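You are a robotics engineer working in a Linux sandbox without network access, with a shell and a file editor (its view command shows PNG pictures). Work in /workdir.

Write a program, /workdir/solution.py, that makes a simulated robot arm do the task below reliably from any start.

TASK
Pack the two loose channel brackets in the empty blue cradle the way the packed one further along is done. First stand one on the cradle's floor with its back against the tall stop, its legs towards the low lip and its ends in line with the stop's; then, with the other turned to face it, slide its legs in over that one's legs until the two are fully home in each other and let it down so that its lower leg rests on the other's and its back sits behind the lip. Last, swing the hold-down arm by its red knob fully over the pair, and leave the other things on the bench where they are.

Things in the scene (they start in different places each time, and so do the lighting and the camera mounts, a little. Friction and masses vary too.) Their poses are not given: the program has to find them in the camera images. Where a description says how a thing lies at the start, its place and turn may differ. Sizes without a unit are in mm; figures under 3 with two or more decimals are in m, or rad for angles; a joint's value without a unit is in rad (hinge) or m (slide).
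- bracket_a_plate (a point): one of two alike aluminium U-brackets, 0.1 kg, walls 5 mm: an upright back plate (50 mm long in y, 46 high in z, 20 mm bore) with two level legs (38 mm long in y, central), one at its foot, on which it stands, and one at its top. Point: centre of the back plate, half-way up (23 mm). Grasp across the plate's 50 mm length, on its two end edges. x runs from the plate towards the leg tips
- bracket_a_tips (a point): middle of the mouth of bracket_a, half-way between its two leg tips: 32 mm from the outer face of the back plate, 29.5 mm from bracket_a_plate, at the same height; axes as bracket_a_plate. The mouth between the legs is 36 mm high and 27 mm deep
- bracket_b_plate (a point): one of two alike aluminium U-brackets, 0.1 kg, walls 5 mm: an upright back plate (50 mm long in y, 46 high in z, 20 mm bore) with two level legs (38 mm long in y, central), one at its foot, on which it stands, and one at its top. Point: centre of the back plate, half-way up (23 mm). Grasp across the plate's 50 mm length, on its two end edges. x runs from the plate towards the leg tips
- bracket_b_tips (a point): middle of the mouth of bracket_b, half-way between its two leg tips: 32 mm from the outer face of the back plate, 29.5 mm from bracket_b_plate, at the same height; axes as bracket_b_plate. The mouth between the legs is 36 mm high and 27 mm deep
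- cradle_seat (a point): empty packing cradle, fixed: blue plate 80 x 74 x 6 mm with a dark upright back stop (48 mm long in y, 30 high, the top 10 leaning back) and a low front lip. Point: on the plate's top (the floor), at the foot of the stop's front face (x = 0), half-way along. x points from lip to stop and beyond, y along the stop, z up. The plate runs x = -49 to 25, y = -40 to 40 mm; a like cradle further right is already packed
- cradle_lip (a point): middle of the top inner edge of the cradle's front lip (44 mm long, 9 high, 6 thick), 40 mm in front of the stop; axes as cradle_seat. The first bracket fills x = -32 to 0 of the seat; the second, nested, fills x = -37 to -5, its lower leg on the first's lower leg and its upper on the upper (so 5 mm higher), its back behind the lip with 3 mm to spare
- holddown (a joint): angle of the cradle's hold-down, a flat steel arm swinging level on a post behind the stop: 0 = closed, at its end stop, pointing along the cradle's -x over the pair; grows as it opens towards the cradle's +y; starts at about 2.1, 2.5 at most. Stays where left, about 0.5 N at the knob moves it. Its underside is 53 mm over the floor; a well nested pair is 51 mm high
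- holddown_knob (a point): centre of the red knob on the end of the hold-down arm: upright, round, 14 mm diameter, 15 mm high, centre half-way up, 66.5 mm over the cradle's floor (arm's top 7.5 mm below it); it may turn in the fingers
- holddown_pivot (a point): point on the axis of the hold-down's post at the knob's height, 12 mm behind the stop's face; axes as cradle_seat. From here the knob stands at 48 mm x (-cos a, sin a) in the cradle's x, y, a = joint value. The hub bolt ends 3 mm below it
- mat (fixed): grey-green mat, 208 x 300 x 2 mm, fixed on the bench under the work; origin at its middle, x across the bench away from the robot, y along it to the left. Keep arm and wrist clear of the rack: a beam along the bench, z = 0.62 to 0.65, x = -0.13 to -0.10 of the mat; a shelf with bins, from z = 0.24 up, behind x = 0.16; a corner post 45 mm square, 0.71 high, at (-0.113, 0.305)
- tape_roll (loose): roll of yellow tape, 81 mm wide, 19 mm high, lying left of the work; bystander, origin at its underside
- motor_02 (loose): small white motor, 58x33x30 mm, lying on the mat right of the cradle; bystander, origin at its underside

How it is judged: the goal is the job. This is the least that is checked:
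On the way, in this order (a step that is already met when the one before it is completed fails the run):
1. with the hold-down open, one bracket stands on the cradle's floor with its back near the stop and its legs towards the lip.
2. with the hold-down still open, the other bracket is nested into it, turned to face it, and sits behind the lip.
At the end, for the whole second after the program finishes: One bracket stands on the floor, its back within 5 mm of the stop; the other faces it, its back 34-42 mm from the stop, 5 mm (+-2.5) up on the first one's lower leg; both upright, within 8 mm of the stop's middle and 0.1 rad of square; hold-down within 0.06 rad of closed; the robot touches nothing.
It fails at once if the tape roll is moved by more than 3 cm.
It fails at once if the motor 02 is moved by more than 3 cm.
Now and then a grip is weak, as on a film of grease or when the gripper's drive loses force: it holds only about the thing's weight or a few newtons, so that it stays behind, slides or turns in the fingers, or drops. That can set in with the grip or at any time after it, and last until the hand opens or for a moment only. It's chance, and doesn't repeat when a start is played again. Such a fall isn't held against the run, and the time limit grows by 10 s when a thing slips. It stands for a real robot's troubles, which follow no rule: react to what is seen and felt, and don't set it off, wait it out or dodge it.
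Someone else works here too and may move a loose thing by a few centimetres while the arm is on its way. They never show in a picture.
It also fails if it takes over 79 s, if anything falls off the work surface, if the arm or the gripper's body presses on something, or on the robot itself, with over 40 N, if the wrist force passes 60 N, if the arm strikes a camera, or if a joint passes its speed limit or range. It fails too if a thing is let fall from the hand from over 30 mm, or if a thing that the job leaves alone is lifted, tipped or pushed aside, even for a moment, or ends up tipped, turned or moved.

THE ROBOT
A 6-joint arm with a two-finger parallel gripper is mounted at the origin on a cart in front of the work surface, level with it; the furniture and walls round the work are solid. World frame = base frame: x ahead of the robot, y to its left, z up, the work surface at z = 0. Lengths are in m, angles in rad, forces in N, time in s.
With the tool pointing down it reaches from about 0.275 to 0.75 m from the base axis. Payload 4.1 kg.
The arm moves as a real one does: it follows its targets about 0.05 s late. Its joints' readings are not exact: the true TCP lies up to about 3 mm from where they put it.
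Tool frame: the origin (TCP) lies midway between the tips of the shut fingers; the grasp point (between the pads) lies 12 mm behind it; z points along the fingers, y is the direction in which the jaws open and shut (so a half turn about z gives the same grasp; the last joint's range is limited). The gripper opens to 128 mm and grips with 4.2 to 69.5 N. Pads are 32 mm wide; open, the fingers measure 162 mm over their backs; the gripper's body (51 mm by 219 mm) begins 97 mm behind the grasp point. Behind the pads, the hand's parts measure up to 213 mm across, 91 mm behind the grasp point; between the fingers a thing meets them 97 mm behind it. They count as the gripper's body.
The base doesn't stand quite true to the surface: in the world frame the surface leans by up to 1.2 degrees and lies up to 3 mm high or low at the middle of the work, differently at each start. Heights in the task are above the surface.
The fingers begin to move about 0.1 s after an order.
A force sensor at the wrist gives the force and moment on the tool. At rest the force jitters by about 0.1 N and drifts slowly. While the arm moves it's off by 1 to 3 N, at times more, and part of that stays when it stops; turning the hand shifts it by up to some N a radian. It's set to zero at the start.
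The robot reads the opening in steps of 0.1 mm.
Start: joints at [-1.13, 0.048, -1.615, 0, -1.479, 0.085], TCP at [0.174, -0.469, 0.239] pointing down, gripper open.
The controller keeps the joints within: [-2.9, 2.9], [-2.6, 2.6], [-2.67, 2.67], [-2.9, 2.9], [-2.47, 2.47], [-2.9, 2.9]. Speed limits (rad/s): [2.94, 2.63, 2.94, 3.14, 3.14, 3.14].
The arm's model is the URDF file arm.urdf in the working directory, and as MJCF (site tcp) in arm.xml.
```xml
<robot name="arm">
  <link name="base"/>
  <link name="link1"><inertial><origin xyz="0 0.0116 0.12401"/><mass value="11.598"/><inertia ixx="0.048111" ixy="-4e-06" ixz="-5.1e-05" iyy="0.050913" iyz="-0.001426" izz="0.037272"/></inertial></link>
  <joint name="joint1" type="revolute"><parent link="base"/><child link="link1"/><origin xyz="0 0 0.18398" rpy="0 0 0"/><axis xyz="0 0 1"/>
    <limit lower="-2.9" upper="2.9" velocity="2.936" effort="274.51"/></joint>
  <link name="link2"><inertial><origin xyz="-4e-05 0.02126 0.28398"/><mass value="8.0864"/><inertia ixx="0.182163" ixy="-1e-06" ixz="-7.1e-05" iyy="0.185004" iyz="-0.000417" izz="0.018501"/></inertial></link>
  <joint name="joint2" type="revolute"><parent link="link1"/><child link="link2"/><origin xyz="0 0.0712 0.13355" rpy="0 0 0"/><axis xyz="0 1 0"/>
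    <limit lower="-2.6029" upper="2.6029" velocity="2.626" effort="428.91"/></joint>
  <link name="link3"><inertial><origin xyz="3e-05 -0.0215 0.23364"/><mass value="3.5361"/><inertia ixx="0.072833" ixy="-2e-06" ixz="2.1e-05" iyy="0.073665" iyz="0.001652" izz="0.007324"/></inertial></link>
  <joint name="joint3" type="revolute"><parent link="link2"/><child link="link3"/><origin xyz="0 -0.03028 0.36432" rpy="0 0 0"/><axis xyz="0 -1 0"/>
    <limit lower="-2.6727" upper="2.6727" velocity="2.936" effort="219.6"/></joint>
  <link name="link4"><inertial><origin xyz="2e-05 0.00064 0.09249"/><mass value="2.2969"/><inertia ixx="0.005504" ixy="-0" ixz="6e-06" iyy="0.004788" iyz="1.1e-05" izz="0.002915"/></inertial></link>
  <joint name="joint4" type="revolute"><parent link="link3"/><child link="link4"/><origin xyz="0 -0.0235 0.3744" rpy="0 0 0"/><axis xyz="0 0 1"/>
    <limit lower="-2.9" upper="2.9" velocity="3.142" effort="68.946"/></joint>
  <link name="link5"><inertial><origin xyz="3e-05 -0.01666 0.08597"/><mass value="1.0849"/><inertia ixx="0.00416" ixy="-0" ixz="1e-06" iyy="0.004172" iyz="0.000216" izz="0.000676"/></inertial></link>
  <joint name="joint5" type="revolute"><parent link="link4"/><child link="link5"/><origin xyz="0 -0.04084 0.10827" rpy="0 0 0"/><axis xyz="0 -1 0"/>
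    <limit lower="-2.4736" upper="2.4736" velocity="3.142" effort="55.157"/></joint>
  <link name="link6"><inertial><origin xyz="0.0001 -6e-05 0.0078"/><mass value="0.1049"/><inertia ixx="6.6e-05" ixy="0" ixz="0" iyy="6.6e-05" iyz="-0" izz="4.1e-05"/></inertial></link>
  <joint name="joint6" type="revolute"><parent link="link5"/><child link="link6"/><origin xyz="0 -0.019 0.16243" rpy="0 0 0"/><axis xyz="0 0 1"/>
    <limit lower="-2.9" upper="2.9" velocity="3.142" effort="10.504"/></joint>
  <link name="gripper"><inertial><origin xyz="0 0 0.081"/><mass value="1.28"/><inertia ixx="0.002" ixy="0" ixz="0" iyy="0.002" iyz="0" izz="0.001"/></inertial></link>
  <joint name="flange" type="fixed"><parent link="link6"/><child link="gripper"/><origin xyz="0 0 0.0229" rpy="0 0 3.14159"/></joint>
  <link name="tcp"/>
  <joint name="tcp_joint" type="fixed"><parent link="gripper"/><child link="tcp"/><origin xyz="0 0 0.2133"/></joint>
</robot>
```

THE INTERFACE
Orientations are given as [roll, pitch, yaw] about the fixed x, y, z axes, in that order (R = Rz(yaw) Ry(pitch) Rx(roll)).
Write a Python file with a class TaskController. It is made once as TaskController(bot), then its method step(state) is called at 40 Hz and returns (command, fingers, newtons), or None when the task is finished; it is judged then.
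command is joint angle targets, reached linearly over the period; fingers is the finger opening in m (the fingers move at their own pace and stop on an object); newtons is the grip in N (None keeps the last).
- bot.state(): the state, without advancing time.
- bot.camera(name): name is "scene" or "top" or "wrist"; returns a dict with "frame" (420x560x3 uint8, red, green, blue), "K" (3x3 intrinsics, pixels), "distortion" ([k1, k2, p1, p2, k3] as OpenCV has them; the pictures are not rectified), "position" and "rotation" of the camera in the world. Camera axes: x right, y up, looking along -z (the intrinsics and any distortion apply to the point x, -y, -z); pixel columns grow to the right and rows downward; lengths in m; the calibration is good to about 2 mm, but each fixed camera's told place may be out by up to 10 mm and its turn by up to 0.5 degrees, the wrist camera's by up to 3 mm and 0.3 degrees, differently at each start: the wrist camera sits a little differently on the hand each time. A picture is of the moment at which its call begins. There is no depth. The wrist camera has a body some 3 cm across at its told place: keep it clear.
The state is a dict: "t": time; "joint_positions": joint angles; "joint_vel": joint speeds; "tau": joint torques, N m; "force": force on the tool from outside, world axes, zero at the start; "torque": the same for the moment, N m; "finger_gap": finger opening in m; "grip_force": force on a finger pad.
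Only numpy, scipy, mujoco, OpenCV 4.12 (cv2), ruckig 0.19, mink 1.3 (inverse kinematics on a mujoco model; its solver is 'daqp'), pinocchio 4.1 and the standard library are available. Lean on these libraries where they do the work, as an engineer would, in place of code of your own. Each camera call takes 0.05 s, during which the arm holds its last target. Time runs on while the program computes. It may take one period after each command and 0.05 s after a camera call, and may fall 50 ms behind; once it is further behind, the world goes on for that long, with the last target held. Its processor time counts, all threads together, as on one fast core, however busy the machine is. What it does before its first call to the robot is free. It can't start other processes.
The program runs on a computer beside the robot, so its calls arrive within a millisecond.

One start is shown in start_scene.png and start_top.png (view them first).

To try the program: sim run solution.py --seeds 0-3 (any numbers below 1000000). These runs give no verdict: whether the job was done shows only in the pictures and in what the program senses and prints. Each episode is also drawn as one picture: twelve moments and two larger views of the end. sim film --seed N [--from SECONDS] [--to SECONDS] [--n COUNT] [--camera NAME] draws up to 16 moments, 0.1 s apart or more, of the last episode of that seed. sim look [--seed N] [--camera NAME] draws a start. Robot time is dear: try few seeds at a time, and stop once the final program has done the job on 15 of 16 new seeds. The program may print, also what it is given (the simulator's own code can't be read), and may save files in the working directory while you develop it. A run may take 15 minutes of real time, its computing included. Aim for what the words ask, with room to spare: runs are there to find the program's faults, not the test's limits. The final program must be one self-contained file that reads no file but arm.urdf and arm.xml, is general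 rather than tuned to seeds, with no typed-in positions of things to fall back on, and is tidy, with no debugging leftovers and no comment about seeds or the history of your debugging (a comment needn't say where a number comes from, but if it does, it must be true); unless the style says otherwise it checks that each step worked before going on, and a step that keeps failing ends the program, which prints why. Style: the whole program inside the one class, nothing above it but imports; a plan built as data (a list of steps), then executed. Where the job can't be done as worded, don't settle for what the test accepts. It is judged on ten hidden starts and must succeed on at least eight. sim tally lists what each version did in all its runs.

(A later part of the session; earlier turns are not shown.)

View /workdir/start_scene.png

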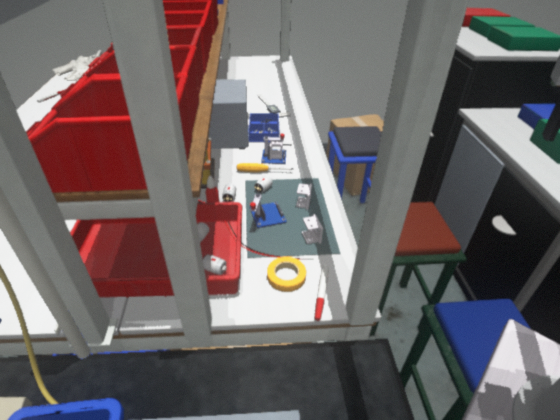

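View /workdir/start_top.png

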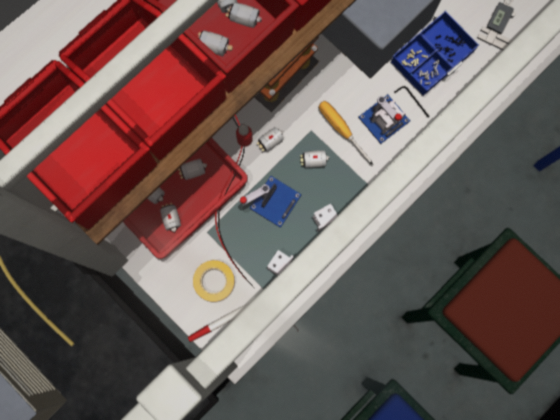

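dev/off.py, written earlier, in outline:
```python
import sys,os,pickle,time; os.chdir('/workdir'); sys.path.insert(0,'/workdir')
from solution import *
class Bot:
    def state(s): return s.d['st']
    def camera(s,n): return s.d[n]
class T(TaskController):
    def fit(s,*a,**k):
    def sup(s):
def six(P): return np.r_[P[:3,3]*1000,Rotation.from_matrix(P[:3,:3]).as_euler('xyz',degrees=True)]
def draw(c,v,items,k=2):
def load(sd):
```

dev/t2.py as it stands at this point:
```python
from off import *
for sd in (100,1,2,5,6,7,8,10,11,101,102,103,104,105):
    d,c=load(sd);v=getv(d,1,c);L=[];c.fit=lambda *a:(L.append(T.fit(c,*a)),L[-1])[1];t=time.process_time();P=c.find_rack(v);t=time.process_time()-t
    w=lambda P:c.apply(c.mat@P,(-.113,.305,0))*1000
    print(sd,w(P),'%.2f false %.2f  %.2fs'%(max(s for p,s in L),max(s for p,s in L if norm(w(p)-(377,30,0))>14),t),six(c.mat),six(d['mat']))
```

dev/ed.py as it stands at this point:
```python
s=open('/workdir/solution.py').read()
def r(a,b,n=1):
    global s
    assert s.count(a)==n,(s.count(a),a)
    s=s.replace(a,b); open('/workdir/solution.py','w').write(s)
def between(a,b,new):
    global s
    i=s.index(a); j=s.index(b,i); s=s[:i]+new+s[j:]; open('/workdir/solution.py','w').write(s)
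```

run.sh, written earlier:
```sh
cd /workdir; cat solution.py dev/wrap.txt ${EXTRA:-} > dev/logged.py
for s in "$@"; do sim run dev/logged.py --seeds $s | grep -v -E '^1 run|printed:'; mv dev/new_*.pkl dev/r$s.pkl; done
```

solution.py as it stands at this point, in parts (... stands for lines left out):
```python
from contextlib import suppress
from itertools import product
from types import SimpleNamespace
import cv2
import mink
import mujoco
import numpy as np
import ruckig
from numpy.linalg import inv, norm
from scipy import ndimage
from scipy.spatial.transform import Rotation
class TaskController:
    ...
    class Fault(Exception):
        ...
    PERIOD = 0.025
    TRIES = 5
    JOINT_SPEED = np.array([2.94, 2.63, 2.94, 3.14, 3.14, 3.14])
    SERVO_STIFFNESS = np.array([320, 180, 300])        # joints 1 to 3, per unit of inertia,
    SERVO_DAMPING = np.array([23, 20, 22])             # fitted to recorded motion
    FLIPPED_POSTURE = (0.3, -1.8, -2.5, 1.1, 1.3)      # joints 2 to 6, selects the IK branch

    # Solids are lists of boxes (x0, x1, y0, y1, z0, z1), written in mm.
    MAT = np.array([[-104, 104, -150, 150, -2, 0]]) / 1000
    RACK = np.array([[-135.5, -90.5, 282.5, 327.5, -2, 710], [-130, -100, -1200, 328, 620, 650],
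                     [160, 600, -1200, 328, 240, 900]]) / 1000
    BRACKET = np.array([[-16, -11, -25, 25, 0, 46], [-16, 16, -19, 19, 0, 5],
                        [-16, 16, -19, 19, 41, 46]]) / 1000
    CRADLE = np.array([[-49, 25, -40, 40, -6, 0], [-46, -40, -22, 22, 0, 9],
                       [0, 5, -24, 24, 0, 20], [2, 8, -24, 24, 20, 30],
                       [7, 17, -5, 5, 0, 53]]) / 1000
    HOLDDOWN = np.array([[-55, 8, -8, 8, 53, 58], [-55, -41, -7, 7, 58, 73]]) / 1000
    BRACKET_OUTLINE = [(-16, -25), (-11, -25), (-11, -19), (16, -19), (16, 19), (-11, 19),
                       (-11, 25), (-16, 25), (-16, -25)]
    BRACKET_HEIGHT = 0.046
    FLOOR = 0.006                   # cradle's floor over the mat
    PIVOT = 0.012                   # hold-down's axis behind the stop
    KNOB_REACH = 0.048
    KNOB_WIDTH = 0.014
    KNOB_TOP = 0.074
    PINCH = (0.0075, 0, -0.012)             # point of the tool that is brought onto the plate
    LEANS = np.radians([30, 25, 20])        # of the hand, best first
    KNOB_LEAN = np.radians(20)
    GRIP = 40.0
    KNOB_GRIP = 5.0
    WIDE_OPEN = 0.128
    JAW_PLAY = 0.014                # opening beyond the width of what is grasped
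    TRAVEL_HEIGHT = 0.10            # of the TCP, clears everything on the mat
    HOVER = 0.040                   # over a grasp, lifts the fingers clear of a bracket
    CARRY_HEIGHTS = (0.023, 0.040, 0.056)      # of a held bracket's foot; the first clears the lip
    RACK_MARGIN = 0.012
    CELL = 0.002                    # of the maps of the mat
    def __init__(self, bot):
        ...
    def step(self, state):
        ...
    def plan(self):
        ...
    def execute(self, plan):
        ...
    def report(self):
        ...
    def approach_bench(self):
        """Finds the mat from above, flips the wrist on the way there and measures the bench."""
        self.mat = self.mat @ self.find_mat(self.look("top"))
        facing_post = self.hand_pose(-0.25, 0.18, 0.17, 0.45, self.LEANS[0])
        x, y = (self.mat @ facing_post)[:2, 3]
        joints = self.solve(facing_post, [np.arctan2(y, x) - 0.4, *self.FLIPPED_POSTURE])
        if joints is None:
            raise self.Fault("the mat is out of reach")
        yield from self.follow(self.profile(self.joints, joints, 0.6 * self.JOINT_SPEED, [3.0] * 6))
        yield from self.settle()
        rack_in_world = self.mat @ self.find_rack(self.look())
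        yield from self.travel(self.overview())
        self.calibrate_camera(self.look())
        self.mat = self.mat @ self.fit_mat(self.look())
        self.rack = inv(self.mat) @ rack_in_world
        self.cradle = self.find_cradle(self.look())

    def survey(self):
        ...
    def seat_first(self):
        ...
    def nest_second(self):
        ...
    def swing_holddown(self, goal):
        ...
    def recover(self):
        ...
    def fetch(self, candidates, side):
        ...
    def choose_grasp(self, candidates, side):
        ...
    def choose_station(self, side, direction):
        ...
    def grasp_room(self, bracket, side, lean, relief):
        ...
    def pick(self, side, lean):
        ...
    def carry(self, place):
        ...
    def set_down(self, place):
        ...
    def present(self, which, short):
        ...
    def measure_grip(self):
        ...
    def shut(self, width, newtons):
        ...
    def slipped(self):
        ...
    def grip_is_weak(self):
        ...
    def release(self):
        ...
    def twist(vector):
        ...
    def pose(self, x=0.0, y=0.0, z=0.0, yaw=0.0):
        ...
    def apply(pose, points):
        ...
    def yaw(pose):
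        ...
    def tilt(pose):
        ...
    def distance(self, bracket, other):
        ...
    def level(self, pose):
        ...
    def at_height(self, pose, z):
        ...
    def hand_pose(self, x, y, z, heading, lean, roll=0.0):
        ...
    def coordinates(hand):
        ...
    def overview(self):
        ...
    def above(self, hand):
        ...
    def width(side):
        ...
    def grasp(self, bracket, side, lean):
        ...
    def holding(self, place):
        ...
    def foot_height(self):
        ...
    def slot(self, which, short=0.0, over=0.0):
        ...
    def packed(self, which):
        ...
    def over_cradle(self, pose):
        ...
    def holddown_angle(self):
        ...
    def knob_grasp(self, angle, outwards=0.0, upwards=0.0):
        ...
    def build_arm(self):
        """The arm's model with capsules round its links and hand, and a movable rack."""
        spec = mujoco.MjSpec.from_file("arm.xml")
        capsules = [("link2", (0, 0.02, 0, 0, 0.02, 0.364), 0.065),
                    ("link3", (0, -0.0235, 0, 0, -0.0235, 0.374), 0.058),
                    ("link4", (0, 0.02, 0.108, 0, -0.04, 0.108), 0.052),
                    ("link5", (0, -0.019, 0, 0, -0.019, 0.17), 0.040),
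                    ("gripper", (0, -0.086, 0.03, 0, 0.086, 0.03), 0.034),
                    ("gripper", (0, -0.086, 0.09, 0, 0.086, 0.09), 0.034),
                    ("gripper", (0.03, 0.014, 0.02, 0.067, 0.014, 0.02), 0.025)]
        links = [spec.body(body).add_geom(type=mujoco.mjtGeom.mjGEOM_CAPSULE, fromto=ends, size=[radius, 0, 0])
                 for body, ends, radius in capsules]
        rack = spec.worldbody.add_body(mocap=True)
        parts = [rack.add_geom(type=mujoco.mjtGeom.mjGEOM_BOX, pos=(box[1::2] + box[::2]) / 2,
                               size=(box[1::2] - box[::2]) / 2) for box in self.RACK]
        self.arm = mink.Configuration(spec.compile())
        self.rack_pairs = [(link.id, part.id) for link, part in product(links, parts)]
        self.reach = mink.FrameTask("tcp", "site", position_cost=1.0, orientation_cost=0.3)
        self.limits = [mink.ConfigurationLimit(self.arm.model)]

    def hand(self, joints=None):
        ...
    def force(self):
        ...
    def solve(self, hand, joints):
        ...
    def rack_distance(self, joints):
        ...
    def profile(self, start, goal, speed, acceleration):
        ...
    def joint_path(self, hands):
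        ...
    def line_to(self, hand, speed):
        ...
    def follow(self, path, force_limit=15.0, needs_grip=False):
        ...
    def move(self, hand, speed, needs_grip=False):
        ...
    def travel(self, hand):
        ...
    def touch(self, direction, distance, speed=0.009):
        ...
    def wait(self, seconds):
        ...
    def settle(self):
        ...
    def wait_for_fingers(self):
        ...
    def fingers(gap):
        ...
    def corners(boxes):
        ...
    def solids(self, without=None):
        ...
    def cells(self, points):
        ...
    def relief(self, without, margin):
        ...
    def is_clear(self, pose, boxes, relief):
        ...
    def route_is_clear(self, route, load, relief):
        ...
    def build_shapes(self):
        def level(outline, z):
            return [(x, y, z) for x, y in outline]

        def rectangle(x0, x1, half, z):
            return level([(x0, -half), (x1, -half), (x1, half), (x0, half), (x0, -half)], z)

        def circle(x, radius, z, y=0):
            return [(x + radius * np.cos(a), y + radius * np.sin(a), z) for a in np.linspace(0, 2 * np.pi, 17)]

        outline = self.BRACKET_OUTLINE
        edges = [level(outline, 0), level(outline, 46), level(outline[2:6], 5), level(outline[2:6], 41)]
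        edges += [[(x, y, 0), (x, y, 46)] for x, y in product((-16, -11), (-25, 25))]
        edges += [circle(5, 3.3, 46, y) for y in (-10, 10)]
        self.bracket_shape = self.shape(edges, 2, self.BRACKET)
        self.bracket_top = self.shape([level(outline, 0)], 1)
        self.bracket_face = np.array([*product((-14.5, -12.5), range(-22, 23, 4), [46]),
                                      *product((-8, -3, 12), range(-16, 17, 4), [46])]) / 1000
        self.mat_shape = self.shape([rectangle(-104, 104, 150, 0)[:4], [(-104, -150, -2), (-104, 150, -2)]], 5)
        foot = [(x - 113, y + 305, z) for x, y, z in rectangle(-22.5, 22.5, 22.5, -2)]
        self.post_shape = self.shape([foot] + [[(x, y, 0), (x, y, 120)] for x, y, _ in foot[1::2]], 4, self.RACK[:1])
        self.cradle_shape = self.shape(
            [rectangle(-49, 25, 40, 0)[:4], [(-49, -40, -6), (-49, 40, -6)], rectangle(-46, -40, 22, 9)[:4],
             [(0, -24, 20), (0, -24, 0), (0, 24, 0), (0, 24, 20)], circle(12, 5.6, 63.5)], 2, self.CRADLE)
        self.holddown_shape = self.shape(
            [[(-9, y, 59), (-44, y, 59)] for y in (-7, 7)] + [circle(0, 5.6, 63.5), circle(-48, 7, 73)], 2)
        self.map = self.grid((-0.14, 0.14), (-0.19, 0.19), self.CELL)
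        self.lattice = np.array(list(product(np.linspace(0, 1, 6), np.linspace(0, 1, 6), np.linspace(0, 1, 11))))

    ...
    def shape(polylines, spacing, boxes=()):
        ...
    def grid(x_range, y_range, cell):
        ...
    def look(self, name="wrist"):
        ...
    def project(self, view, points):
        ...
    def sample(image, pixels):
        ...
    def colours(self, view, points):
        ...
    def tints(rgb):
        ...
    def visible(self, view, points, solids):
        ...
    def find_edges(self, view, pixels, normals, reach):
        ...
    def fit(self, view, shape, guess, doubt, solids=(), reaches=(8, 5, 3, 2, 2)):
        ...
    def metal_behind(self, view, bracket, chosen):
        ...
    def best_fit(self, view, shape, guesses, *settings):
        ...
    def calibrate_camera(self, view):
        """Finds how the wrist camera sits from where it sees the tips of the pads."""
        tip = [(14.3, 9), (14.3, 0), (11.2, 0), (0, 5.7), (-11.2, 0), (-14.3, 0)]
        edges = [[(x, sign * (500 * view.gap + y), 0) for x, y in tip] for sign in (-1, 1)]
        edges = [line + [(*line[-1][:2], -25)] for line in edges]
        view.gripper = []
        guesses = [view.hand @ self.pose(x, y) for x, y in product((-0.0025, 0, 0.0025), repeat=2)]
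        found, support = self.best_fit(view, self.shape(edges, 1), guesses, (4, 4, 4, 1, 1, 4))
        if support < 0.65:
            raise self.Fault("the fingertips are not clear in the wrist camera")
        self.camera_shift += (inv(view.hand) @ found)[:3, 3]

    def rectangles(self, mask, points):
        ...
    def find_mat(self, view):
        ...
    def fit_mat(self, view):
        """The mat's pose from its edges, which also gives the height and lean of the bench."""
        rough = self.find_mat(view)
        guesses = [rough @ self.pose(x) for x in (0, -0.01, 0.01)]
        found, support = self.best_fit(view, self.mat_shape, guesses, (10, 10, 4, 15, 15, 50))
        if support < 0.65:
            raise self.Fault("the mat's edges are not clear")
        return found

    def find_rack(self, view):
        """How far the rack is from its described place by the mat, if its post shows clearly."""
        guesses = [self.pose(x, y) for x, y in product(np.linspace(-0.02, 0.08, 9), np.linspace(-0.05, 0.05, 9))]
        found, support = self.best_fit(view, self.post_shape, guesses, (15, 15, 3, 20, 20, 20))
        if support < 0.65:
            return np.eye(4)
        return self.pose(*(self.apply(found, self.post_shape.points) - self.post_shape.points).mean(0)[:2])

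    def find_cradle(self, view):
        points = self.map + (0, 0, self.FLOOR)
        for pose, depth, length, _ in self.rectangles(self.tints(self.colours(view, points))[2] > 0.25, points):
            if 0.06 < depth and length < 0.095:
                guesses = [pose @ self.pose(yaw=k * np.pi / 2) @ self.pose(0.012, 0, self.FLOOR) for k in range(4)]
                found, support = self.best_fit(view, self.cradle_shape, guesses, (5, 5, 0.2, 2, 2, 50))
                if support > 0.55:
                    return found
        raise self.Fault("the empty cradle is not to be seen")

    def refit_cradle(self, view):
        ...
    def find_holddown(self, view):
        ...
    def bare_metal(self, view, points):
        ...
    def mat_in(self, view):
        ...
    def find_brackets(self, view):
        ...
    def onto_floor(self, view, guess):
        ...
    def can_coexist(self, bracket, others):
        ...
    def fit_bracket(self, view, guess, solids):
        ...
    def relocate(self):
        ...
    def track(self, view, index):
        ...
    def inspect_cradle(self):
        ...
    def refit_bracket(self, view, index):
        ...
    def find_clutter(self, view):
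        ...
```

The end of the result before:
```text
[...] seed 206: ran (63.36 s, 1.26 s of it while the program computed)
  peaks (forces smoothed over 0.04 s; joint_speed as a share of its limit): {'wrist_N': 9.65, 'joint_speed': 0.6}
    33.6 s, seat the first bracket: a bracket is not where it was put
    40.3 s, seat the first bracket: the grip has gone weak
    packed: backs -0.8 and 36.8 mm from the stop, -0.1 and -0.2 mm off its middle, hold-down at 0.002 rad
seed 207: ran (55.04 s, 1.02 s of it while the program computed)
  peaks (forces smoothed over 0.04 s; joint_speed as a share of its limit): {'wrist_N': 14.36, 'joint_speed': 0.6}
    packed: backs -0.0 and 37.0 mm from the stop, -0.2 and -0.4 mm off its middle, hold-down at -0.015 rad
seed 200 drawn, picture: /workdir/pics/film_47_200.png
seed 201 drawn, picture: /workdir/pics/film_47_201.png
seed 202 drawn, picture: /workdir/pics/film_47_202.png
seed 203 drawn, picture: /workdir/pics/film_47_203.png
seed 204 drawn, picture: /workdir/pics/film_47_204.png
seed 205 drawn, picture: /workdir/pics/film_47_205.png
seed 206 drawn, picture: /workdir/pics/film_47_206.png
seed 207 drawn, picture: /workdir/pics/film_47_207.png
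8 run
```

```bash
cd /workdir; cat > dev/x.txt <<'E'
    def follow(s,path,*a):
        if s.active is not None:
            D=np.array([s.rack_distance(q) for q in path]); print('t0',s.state['t'],'goal',s.coordinates(s.hand(path[-1])),path[-1],_six(s.rack),s.apply(s.mat@s.rack,(-.113,.305,0)))
            print([(round(s.state['t']+.025*(i+3),2),round(d*1000)) for i,d in enumerate(D) if d<.06]); _pk.dump((path,s.mat,s.rack),open('/workdir/dev/hit.pkl','wb'))
            k=np.argmax(D<.05); yield from super().follow(s.line_to(s.hand(path[k]),.2)); yield from s.settle()
            s.look('top'); s.look('scene'); raise KeyError
        yield from super().follow(path,*a)
E
EXTRA=dev/x.txt bash dev/run.sh 200 | head -8
cat > dev/t2.py <<'E'
from off import *
for sd in (1,2,5,6,7,8,10,11,101,102,103,104,105):
    d,c=load(sd);c.mat=d['mat'];c.rack=inv(c.mat)@c.pose(.377,.031,0,np.radians(44.8))@c.pose(.113,-.305);R=[]
    for s,q,o in d['S'][::4]:
        c.rack_distance(s['joint_positions']);R.append([mujoco.mj_geomDistance(c.arm.model,c.arm.data,a,b,.2,None) for a,b in c.rack_pairs])
    R=np.array(R)*1000;print(sd,R.min(0).reshape(-1,3).min(1),np.round(d['S'][4*R[:,0].argmin()][1][:3],2).tolist(),R.min(0)[:6])
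E
python dev/t2.py; sim film --seed 200 --from 6 --to 9 --n 2 --camera scene
```

```text
seed 200: ran (7.51 s, 1.06 s of it while the program computed)
  peaks (forces smoothed over 0.04 s; joint_speed as a share of its limit): {'wrist_N': 2.86, 'joint_speed': 0.6}
    4.3 s, go to the bench: done
    5.1 s, find the brackets: done
    t0 5.1 goal [-4.61080000e-02  8.41670001e-02  6.87820000e-02  1.10350300e+00
      5.23599000e-01 -3.39112294e-10] [-0.52408375  0.68210551 -1.31687706 -2.7935675   1.53580574  0.64570967] [14.5, 1.4, -5.0, 0.8, 0.7, 0.2] [ 3.74567611e-01  3.36518563e-02 -2.06456550e-18]
    [(6.27, 59), (6.3, 58), (6.32, 57), (6.35, 56), (6.38, 56), (6.4, 56), (6.42, 56), (6.45, 56), (6.47, 56), (6.5, 56)]
    Traceback (most recent call last):
1 [ 62.   45.3  82.5  86.7 100.1  82.9  65.4] [-0.61, 0.9, -1.07] [ 62.   75.9 200.   45.3  48.9 200. ]
2 [ 46.   89.6 149.9 144.5  85.1  71.9 150.8] [-0.57, 1.1, -0.7] [ 46.   80.6 200.   89.6 126.7 200. ]
5 [ 60.6  52.6  81.8  85.  107.7  87.2  72.3] [-0.61, 0.97, -0.98] [ 60.6  77.  200.   58.   52.6 200. ]
6 [64.  34.6 52.3 52.4 29.9 57.  47.5] [-0.56, 0.67, -1.46] [ 64.   70.4 200.   34.6  41.  200. ]
7 [64.8 47.5 89.2 91.7 48.  54.5 81.3] [-0.63, 0.93, -1.03] [ 64.8  76.9 200.   47.5  60.1 200. ]
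8 [57.8 37.  84.  88.9 62.5 60.9 51.4] [-0.61, 0.98, -0.94] [ 57.8  72.1 200.   37.   45.2 200. ]
10 [63.7 59.3 85.5 88.7 68.1 69.7 78.3] [-0.53, 0.63, -1.49] [ 63.7  69.2 200.   60.9  59.3 200. ]
11 [59.1 35.2 86.8 92.2 67.  65.8 57.7] [-0.61, 0.93, -1.02] [ 59.1  75.2 200.   35.2  48.4 200. ]
101 [61.5 39.9 88.7 93.1 90.2 83.5 70.4] [-0.62, 0.96, -0.97] [ 61.5  76.2 200.   39.9  54.8 200. ]
102 [64.5 51.  89.  92.6 60.6 64.2 81. ] [-0.62, 0.9, -1.08] [ 64.5  87.4 200.   51.   60.2 200. ]
103 [ 44.7  51.5  88.4  92.9 106.2  88.7  77.8] [-0.56, 1.04, -0.82] [ 44.7  74.7 200.   51.5  58.9 200. ]
104 [55.5 45.6 85.4 90.3 68.2 64.5 69.3] [-0.59, 0.93, -1.02] [ 55.5  72.7 200.   45.6  53.8 200. ]
105 [ 64.   53.7  82.5  86.2 115.4  97.4  80.6] [-0.62, 0.91, -1.03] [ 64.   77.7 200.   53.7  56.8 200. ]
picture: /workdir/pics/part_10_200.png
```

```bash
cd /workdir; cat > dev/t2.py <<'E'
from off import *
d,c=load(200);ims=[];path,c.mat,c.rack=pickle.load(open('dev/hit.pkl','rb'))
for i in (-2,-1):
    v=getv(d,i,c);c.rack_distance(d['S'][-1][0]['joint_positions']);im=v.rgb.astype('u1');m,D=c.arm.model,c.arm.data
    for g in range(9):
        s=m.geom_size[g]
        if m.geom_type[g]==6: pts=np.array(list(product((-1,1),np.linspace(-1 if g==7 else .2,1,5),(-1,1))))*s
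        else: u=np.random.randn(600,3);u/=norm(u,axis=1)[:,None];pts=u*s[0];pts[:,2]+=np.sign(u[:,2])*s[1]
        P=c.apply(inv(c.mat),pts@D.geom_xmat[g].reshape(3,3).T+D.geom_xpos[g]);L=c.apply(inv(v.camera),P);P=P[norm(L[:,:2],axis=1)<1.5*L[:,2]]
        if len(P)>2: cv2.polylines(im,[cv2.convexHull(c.project(v,P).astype('i4'))],True,(0,255,0) if g else (255,0,255))
    ims.append(im[...,::-1])
cv2.imwrite('dev/o.png',cv2.resize(np.hstack(ims),None,fx=1.6,fy=1.6))
print([six(b) for b in c.brackets],c.active)
q=c.solve(c.grasp(c.brackets[c.active],1,c.LEANS[0]),path[-1]);print(q.round(2).tolist(),c.rack_distance(q))
E
python dev/t2.py
```

View /workdir/dev/o.png

View /workdir/pics/film_47_200.png

```text
[array([-45.7, -31.9,   0. ,  -0. ,  -0. , -17.8]), array([-46.3,  83.7,   0. ,   0. ,   0. , -26.8])] 1
[-0.52, 0.72, -1.36, -2.79, 1.46, 0.63] 0.0501734118843076
```

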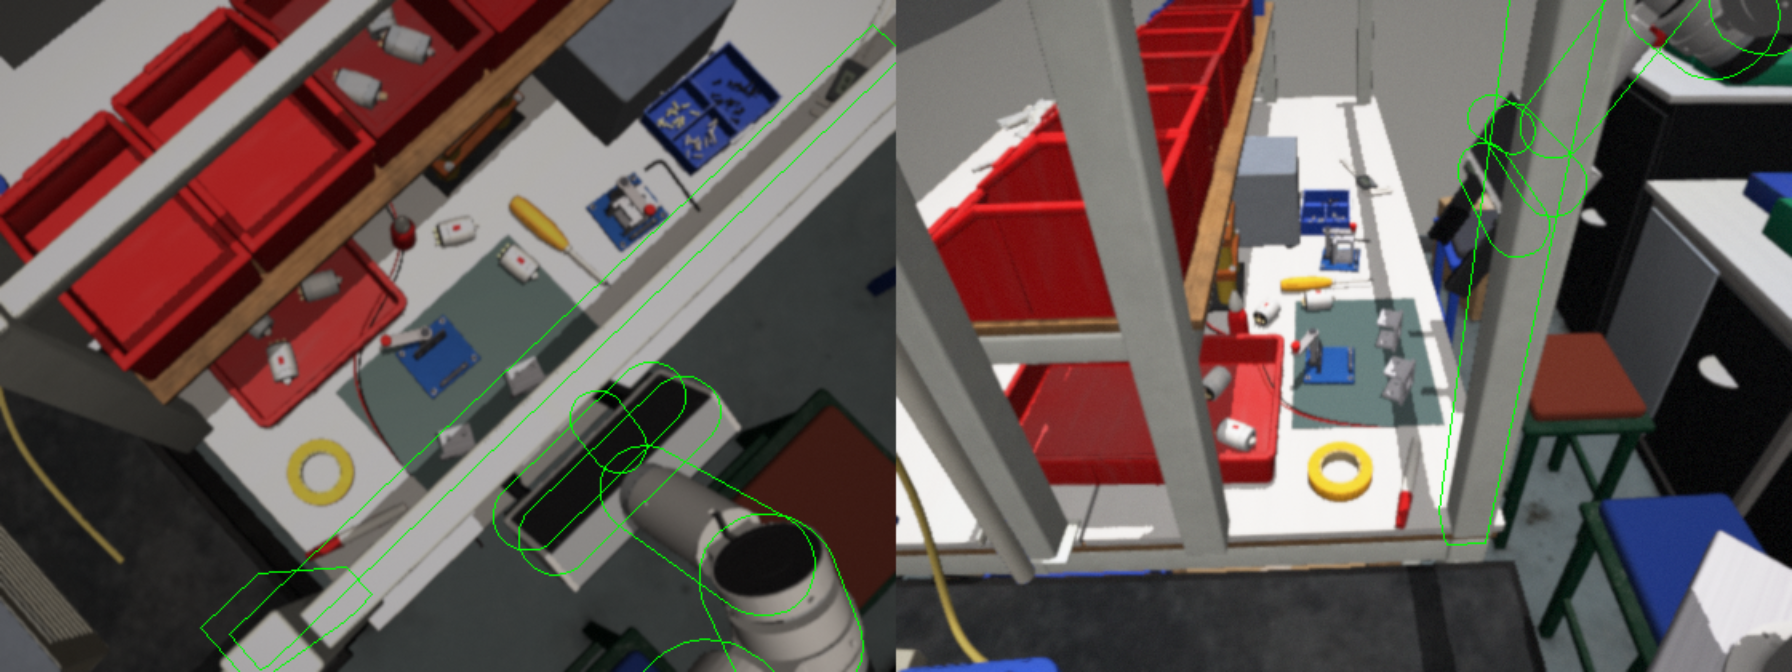

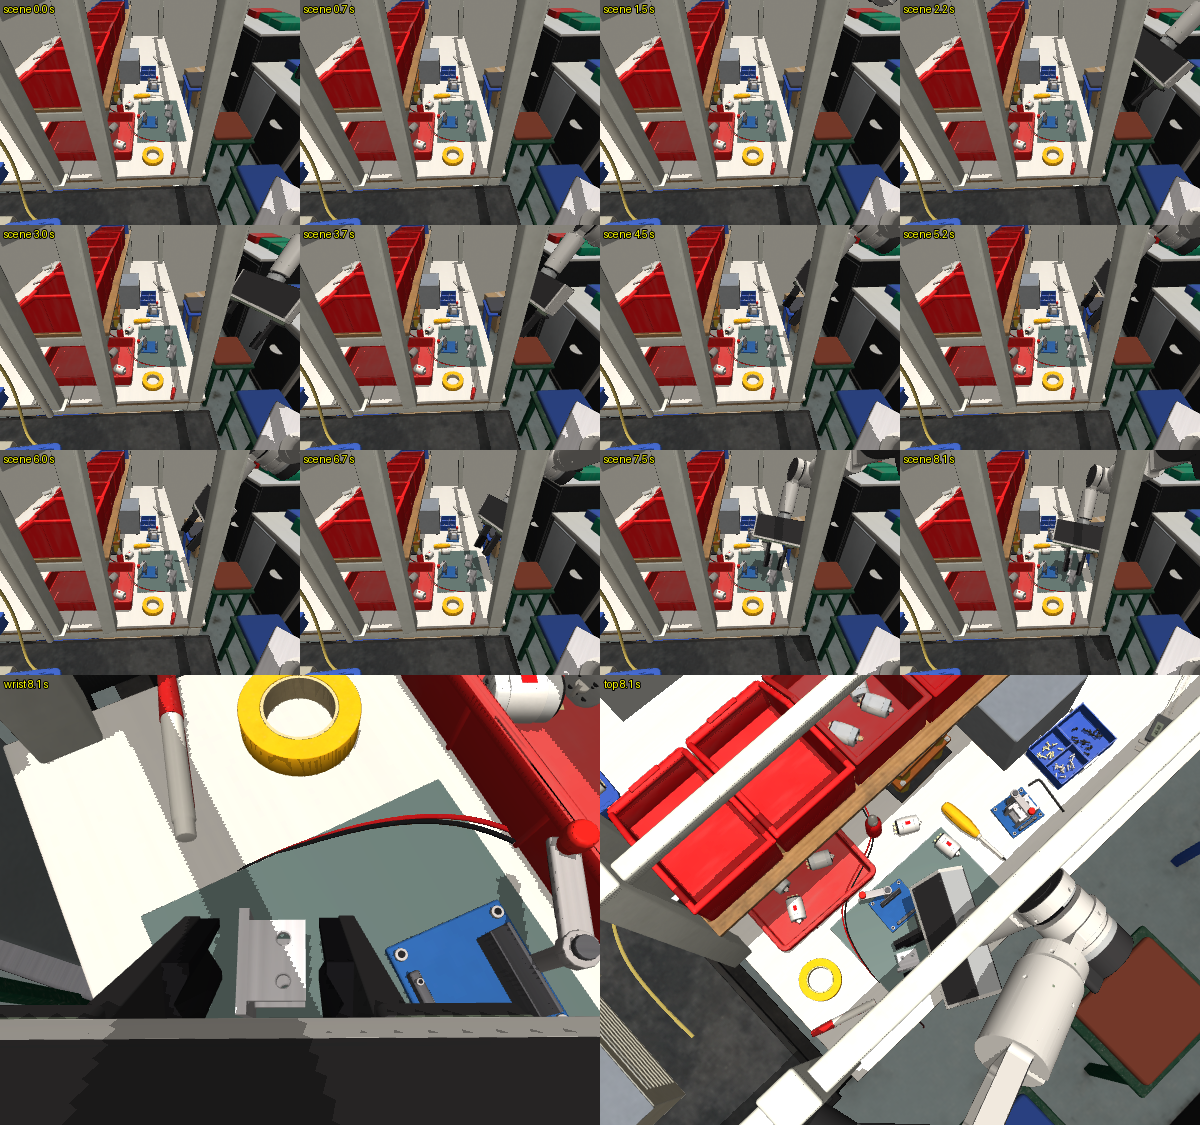

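```bash
cd /workdir; cp dev/r200.pkl dev/r9200.pkl; cat > dev/x.txt <<'E'
    def execute(s,plan):
        s.mat=s.mat@s.find_mat(s.look('top'))
        for q in ([-.92,1.35,.15,0,-1.,0],[-.85,1.5,.45,0,-1.,0]):
            yield from s.follow(s.profile(s.joints,q,[1]*6,[2]*6),30); yield from s.settle(); s.look('top'); s.look('scene'); s.V[-1].q=s.V[-2].q=s.joints
E
EXTRA=dev/x.txt bash dev/run.sh 1 | head -3
cat > dev/t2.py <<'E'
from off import *
d,c=load(1);ims=[]
for i in (1,2,3,4):
    v=getv(d,i,c);c.rack_distance(v.q);im=v.rgb.astype('u1');m,D=c.arm.model,c.arm.data
    for g in range(m.ngeom-1):
        s=m.geom_size[g]
        if m.geom_type[g]==6: pts=np.array(list(product((-1,1),np.linspace(-1 if g==m.ngeom-3 else .2,1,5),(-1,1))))*s
        else: u=np.random.randn(600,3);u/=norm(u,axis=1)[:,None];pts=u*s[0];pts[:,2]+=np.sign(u[:,2])*s[1]
        P=c.apply(inv(c.mat),pts@D.geom_xmat[g].reshape(3,3).T+D.geom_xpos[g]);L=c.apply(inv(v.camera),P);P=P[norm(L[:,:2],axis=1)<1.5*L[:,2]]
        if len(P)>2: cv2.polylines(im,[cv2.convexHull(c.project(v,P).astype('i4'))],True,(0,255,0) if g else (255,0,255))
    ims.append(im[...,::-1])
cv2.imwrite('dev/o.png',cv2.resize(np.vstack([np.hstack(ims[:2]),np.hstack(ims[2:])]),None,fx=1.6,fy=1.6))
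E
python dev/t2.py
```

View /workdir/dev/o.png

```text
seed 1: ran (5.32 s, 0.07 s of it while the program computed)
  peaks (forces smoothed over 0.04 s; joint_speed as a share of its limit): {'wrist_N': 1.31, 'joint_speed': 0.34}
seed 1 drawn, picture: /workdir/pics/film_49_1.png
```

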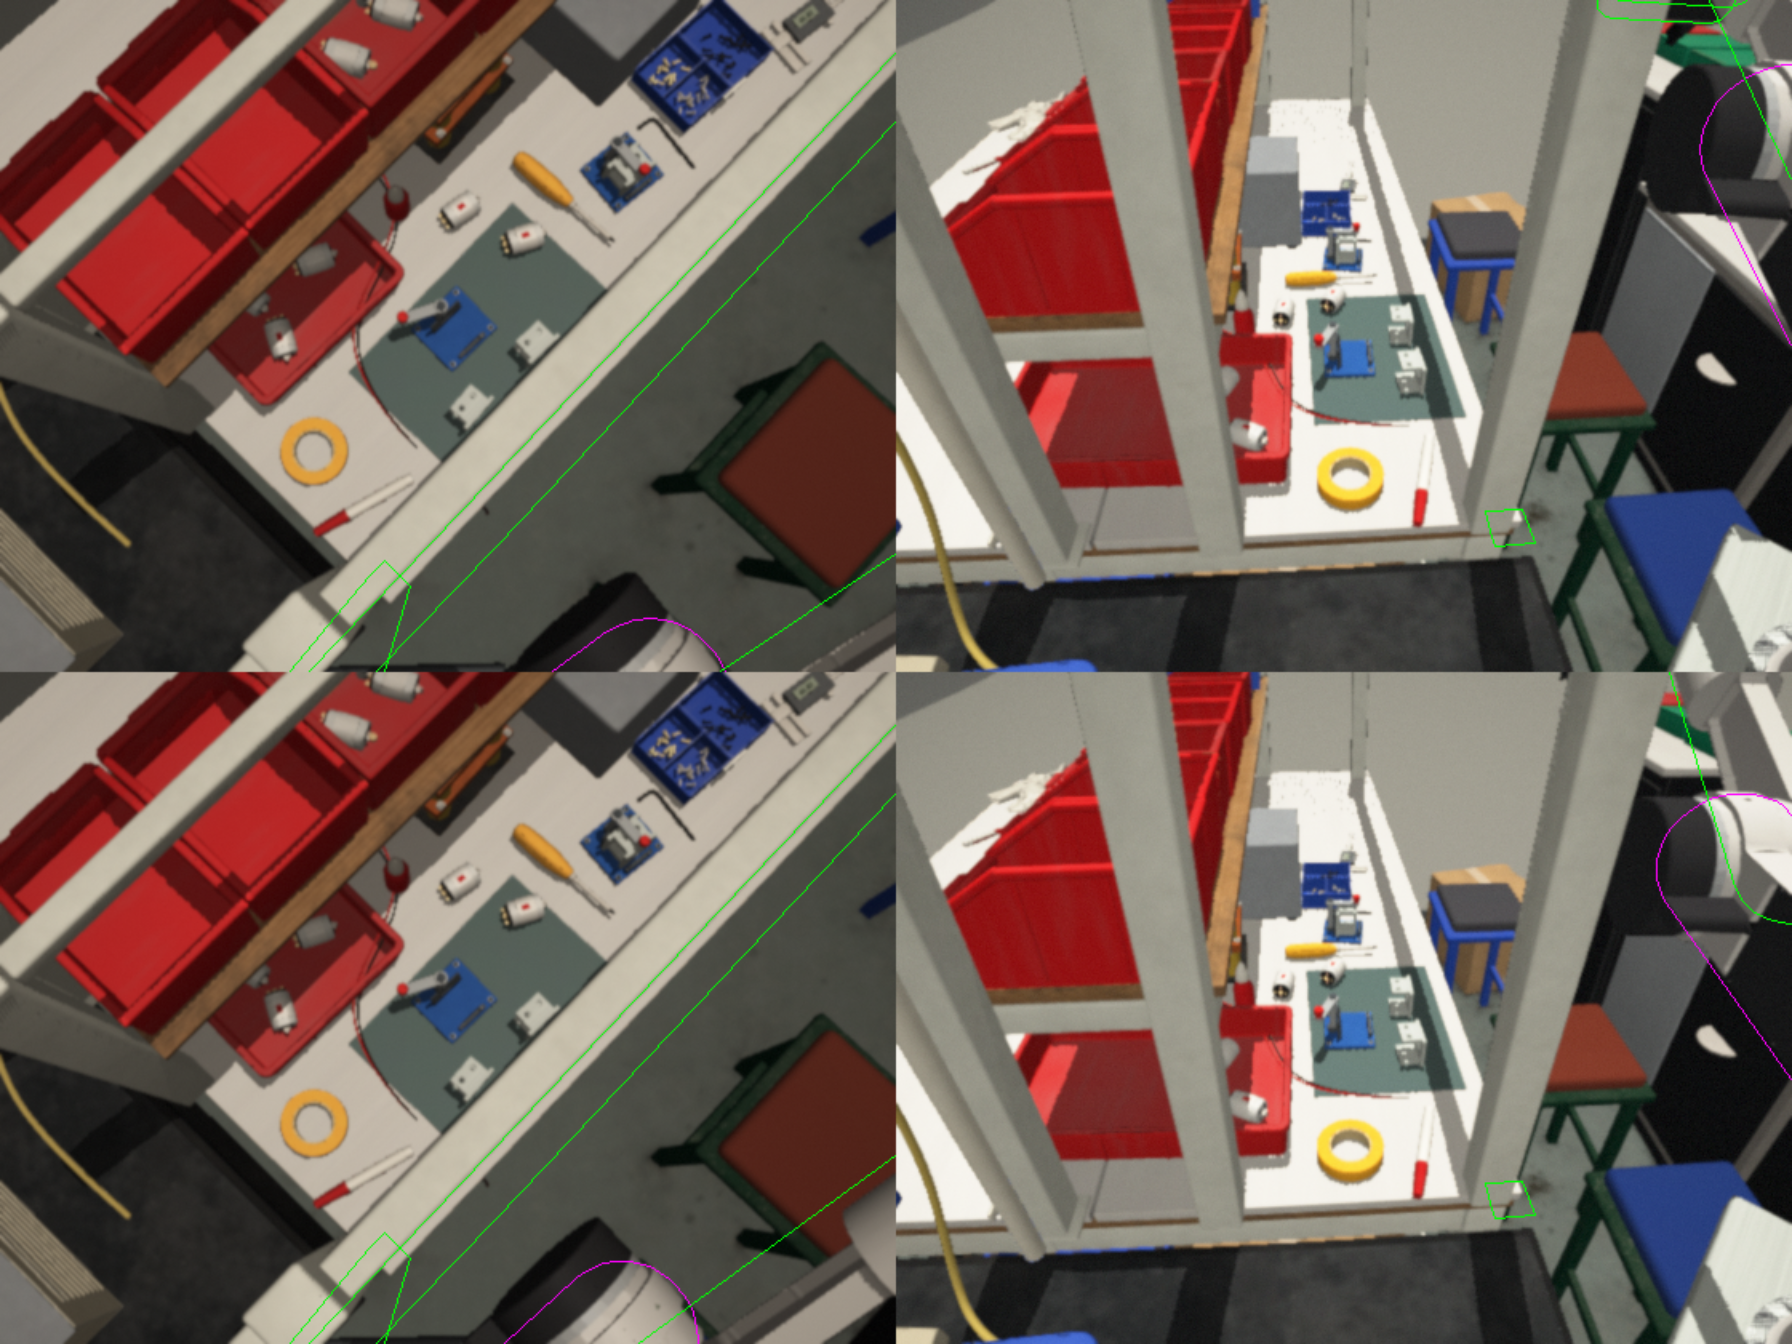

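```bash
cd /workdir; cat > dev/t2.py <<'E'
from off import *
d,c=load(1)
for i,uv in ((1,(396,358)),(3,(373,342)),(3,(310,398))):
    v=getv(d,i,c);c.hand(v.q);D=c.arm.data;cam=c.mat@v.camera;cam[:3,3]+=(.0103,-.012,0)
    ray=cam[:3,:3]@inv(v.K)@(*uv,1);p=cam[:3,3]+ray*(D.body('link3').xpos[2]-cam[2,3])/ray[2];print(D.body('link2').xmat.reshape(3,3).T@(p-D.body('link2').xpos)*1000)
ims=[]
for sd in (9200,2,5,6,7,8,10,11,101,103,104,105):
    d,c=load(sd);v=getv(d,1,c);top=c.mat;foot=c.apply(inv(d['mat'])@c.mat@c.find_rack(v),(-.113,.305,0));v=getv(d,0)
    v.camera[:2,3]+=(d['mat']-top)[:2,3]*.7;v.camera=inv(d['mat'])@v.camera
    g=c.grid((-.1,.1),(-.1,.1),.0005)+(*foot[:2],.71);im=c.sample(v.rgb,c.project(v,g)).astype('u1');cv2.rectangle(im,(155,155),(245,245),(255,0,0));im[::40,::4]=(0,255,0);ims.append(im[...,::-1]);print(sd,foot*1000)
cv2.imwrite('dev/o.png',np.vstack([np.hstack(ims[k:k+4]) for k in (0,4,8)]))
E
python dev/t2.py
```

View /workdir/dev/o.png

```text
[ 15.2 111.4 431.9]
[  4.8 111.2 432.4]
[ -3.8 114.6 310.9]
9200 [-99.6 306.    0.3]
2 [-83.1 301.   -1.8]
5 [-89.4 329.9  -2.2]
6 [-97.8 310.4  -8.3]
7 [-80.8 307.4  -2.2]
8 [-89.9 305.1  -3.2]
10 [-78.4 335.9  -7.8]
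11 [-97.2 308.4   3.6]
101 [-87.7 308.6   5.2]
103 [-81.5 299.5   2. ]
104 [-89.2 315.2  -4.1]
105 [-68.3 303.9  -7.1]
```

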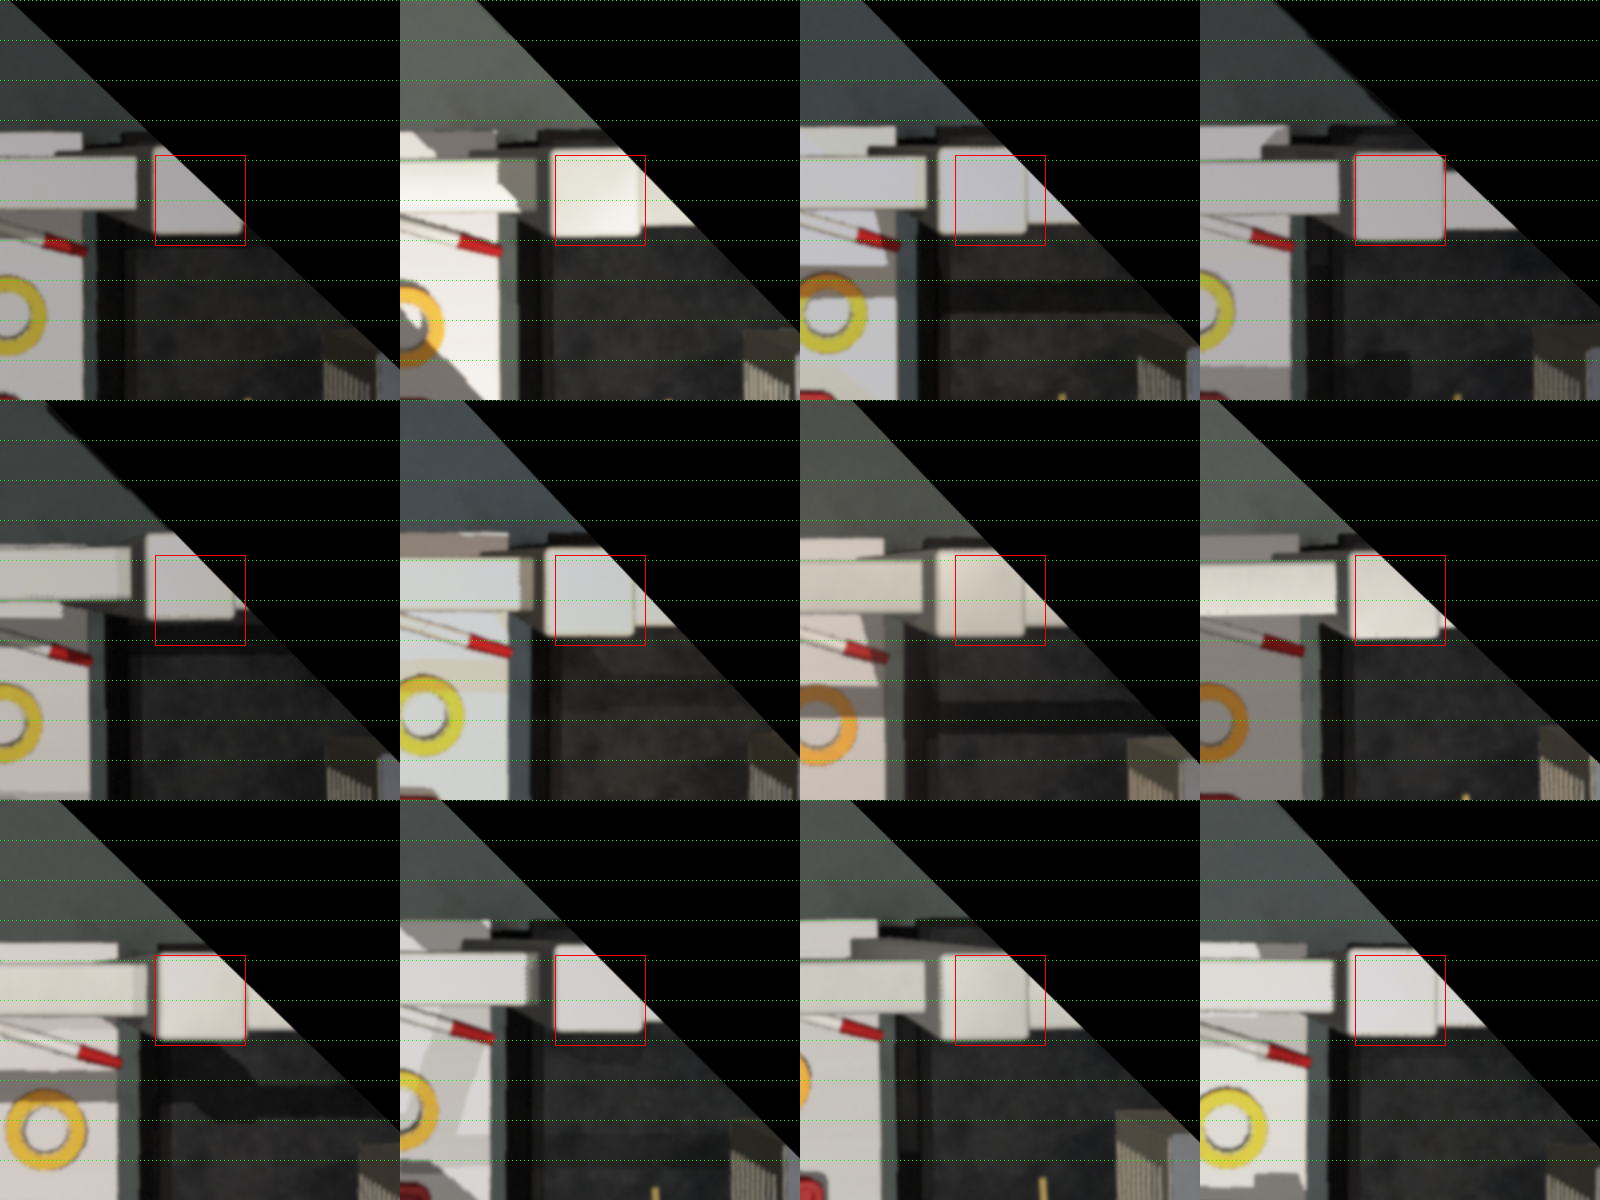

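```bash
cd /workdir/dev; python - <<'E'
from ed import *
r("        links = [spec.body","""        rim = [(0.06 * np.sin(a), 0.109, 0.364 + 0.06 * np.cos(a)) for a in np.linspace(0, 2 * np.pi, 13)]
        capsules += [("link2", a + b, 0.006) for a, b in zip(rim, rim[1:])]     # end of the elbow's motor
        links = [spec.body""")
r("rack_in_world = self.mat @ self.find_rack(self.look())","post_in_world = self.apply(self.mat, self.find_post(self.look()))")
r("self.rack = inv(self.mat) @ rack_in_world","self.rack = self.pose(*(self.apply(inv(self.mat), post_in_world) - self.POST)[:2])")
r('''    def find_rack(self, view):
        """How far the rack is from its described place by the mat, if its post shows clearly."""''','''    def find_post(self, view):
        """The foot of the rack's post."""''')
between("        if support < 0.65:\n            return np.eye(4)","    def find_cradle",'''        if support < 0.62:
            raise self.Fault("the rack's post is not to be seen")
        return self.apply(found, self.POST)

''')
r("    BRACKET = np.array","    POST = np.array([-0.113, 0.305, 0])     # foot of the rack's first box\n    BRACKET = np.array")
r("foot = [(x - 113, y + 305, z) for x, y, z in rectangle(-22.5, 22.5, 22.5, -2)]","foot = 1000 * self.POST + rectangle(-22.5, 22.5, 22.5, -2)")
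E
cat > t2.py <<'E'
from off import *
for sd in (9200,2,5,6,7,8,10,11,101,102,103,104,105):
    d,c=load(sd);v=getv(d,1,c);p=c.apply(c.mat,c.find_post(v));sup=max(c.sup());c.mat=d['mat'];c.rack=c.pose(*(c.apply(inv(c.mat),p)-c.POST)[:2]);R=[]
    Q=[s['joint_positions'] for s,q,o in d['S'][::4]]
    if sd==9200:
        path=pickle.load(open('dev/hit.pkl','rb'))[0];getv(d,-1,c);Q=[path[-1],c.solve(c.grasp(c.brackets[c.active],1,c.LEANS[0]),path[-1])];print([c.rack_distance(q) for q in Q])
    for q in Q: c.rack_distance(q);R.append([mujoco.mj_geomDistance(c.arm.model,c.arm.data,a,b,.2,None) for a,b in c.rack_pairs])
    R=np.array(R)*1000;m=R.min(0).reshape(-1,3).min(1);print(sd,sup,m[:7],'rim %.1f'%m[7:].min(),c.coordinates(c.hand(Q[R[:,21:].min(1).argmin()]))[[0,1,3]].round(3).tolist())
for x,y in product((-.07,-.04),(-.075,-.03,.03,.075)):
    print(x,y,[[round(1000*c.grasp_room(c.pose(x,y,0,h-s*np.pi/2),s,np.radians(l),c.clutter*0)) for h,s in ((.785,1),(.785,2),(.6,1),(.6,2),(-.785,0),(-.785,1),(-.97,0),(-.97,1))] for l in (30,38)])
E
cd ..; python dev/t2.py
```

```text
[0.00485410488324455, 0.0004904735952492075]
9200 0.98 [ 43.1 106.6 163.3 166.9 150.6 148.4 196.2] rim 0.5 [-0.043, 0.091, 1.104]
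2 0.99 [ 37.9  81.3 144.4 139.5  81.8  69.3 144. ] rim 7.1 [-0.033, -0.035, 1.152]
5 0.84 [ 57.5  50.1  81.   83.5 105.1  85.3  69.9] rim 25.8 [-0.011, -0.01, 0.517]
6 1.0 [66.2 33.4 50.6 50.2 28.4 55.9 48.4] rim 22.5 [-0.032, 0.081, 0.786]
7 1.0 [56.8 40.5 89.3 92.9 48.9 55.7 76.2] rim 20.6 [0.019, 0.011, 0.382]
8 0.81 [60.8 40.1 87.3 92.5 63.5 61.6 53.9] rim 26.6 [-0.004, -0.028, 0.516]
10 0.98 [64.6 60.1 89.3 92.6 68.7 70.6 77. ] rim 18.0 [0.058, 0.006, 0.152]
11 0.86 [57.4 35.8 87.  92.4 66.4 64.6 53.4] rim 25.4 [-0.014, -0.018, 0.57]
101 0.72 [55.5 37.5 87.9 92.8 90.7 84.2 66.4] rim 21.1 [-0.003, -0.018, 0.482]
102 0.88 [63.9 50.4 89.  92.8 61.7 65.1 81. ] rim 31.8 [-0.034, -0.024, 0.785]
103 0.98 [ 41.   48.1  88.1  92.8 103.2  85.8  76.6] rim 10.8 [-0.036, -0.024, 1.107]
104 0.96 [53.9 42.5 87.3 92.4 66.6 63.5 66.2] rim 21.1 [-0.005, -0.011, 0.638]
105 0.93 [ 69.9  58.6  90.4  93.4 118.   99.1  86.4] rim 36.8 [-0.009, -0.022, 0.585]
-0.07 -0.075 [[10, 8, 17, 15, 82, 76, 52, 49], [26, 25, 35, 34, 104, 95, 60, 57]]
-0.07 -0.03 [[5, 3, 15, 14, 69, 63, 36, 33], [23, 21, 32, 31, 93, 83, 35, 41]]
-0.07 0.03 [[9, 8, 21, 20, 43, 44, -7, -1], [17, 16, 31, 29, 62, 56, 2, -6]]
-0.07 0.075 [[26, 28, 45, 47, 12, 7, -14, -27], [20, 19, 34, 32, 19, 29, 14, 4]]
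-0.04 -0.075 [[-2, -4, 4, 2, 62, 56, 31, 30], [15, 13, 23, 22, 81, 74, 36, 34]]
-0.04 -0.03 [[-6, -8, 3, 2, 47, 41, 13, 12], [10, 9, 20, 18, 68, 59, 10, 17]]
-0.04 0.03 [[-3, -4, 13, 15, 21, 20, -29, -14], [5, 4, 19, 18, 30, 28, -13, -28]]
-0.04 0.075 [[26, 29, 46, 48, -16, -18, -37, -50], [8, 7, 23, 22, 9, -2, 7, -13]]
```

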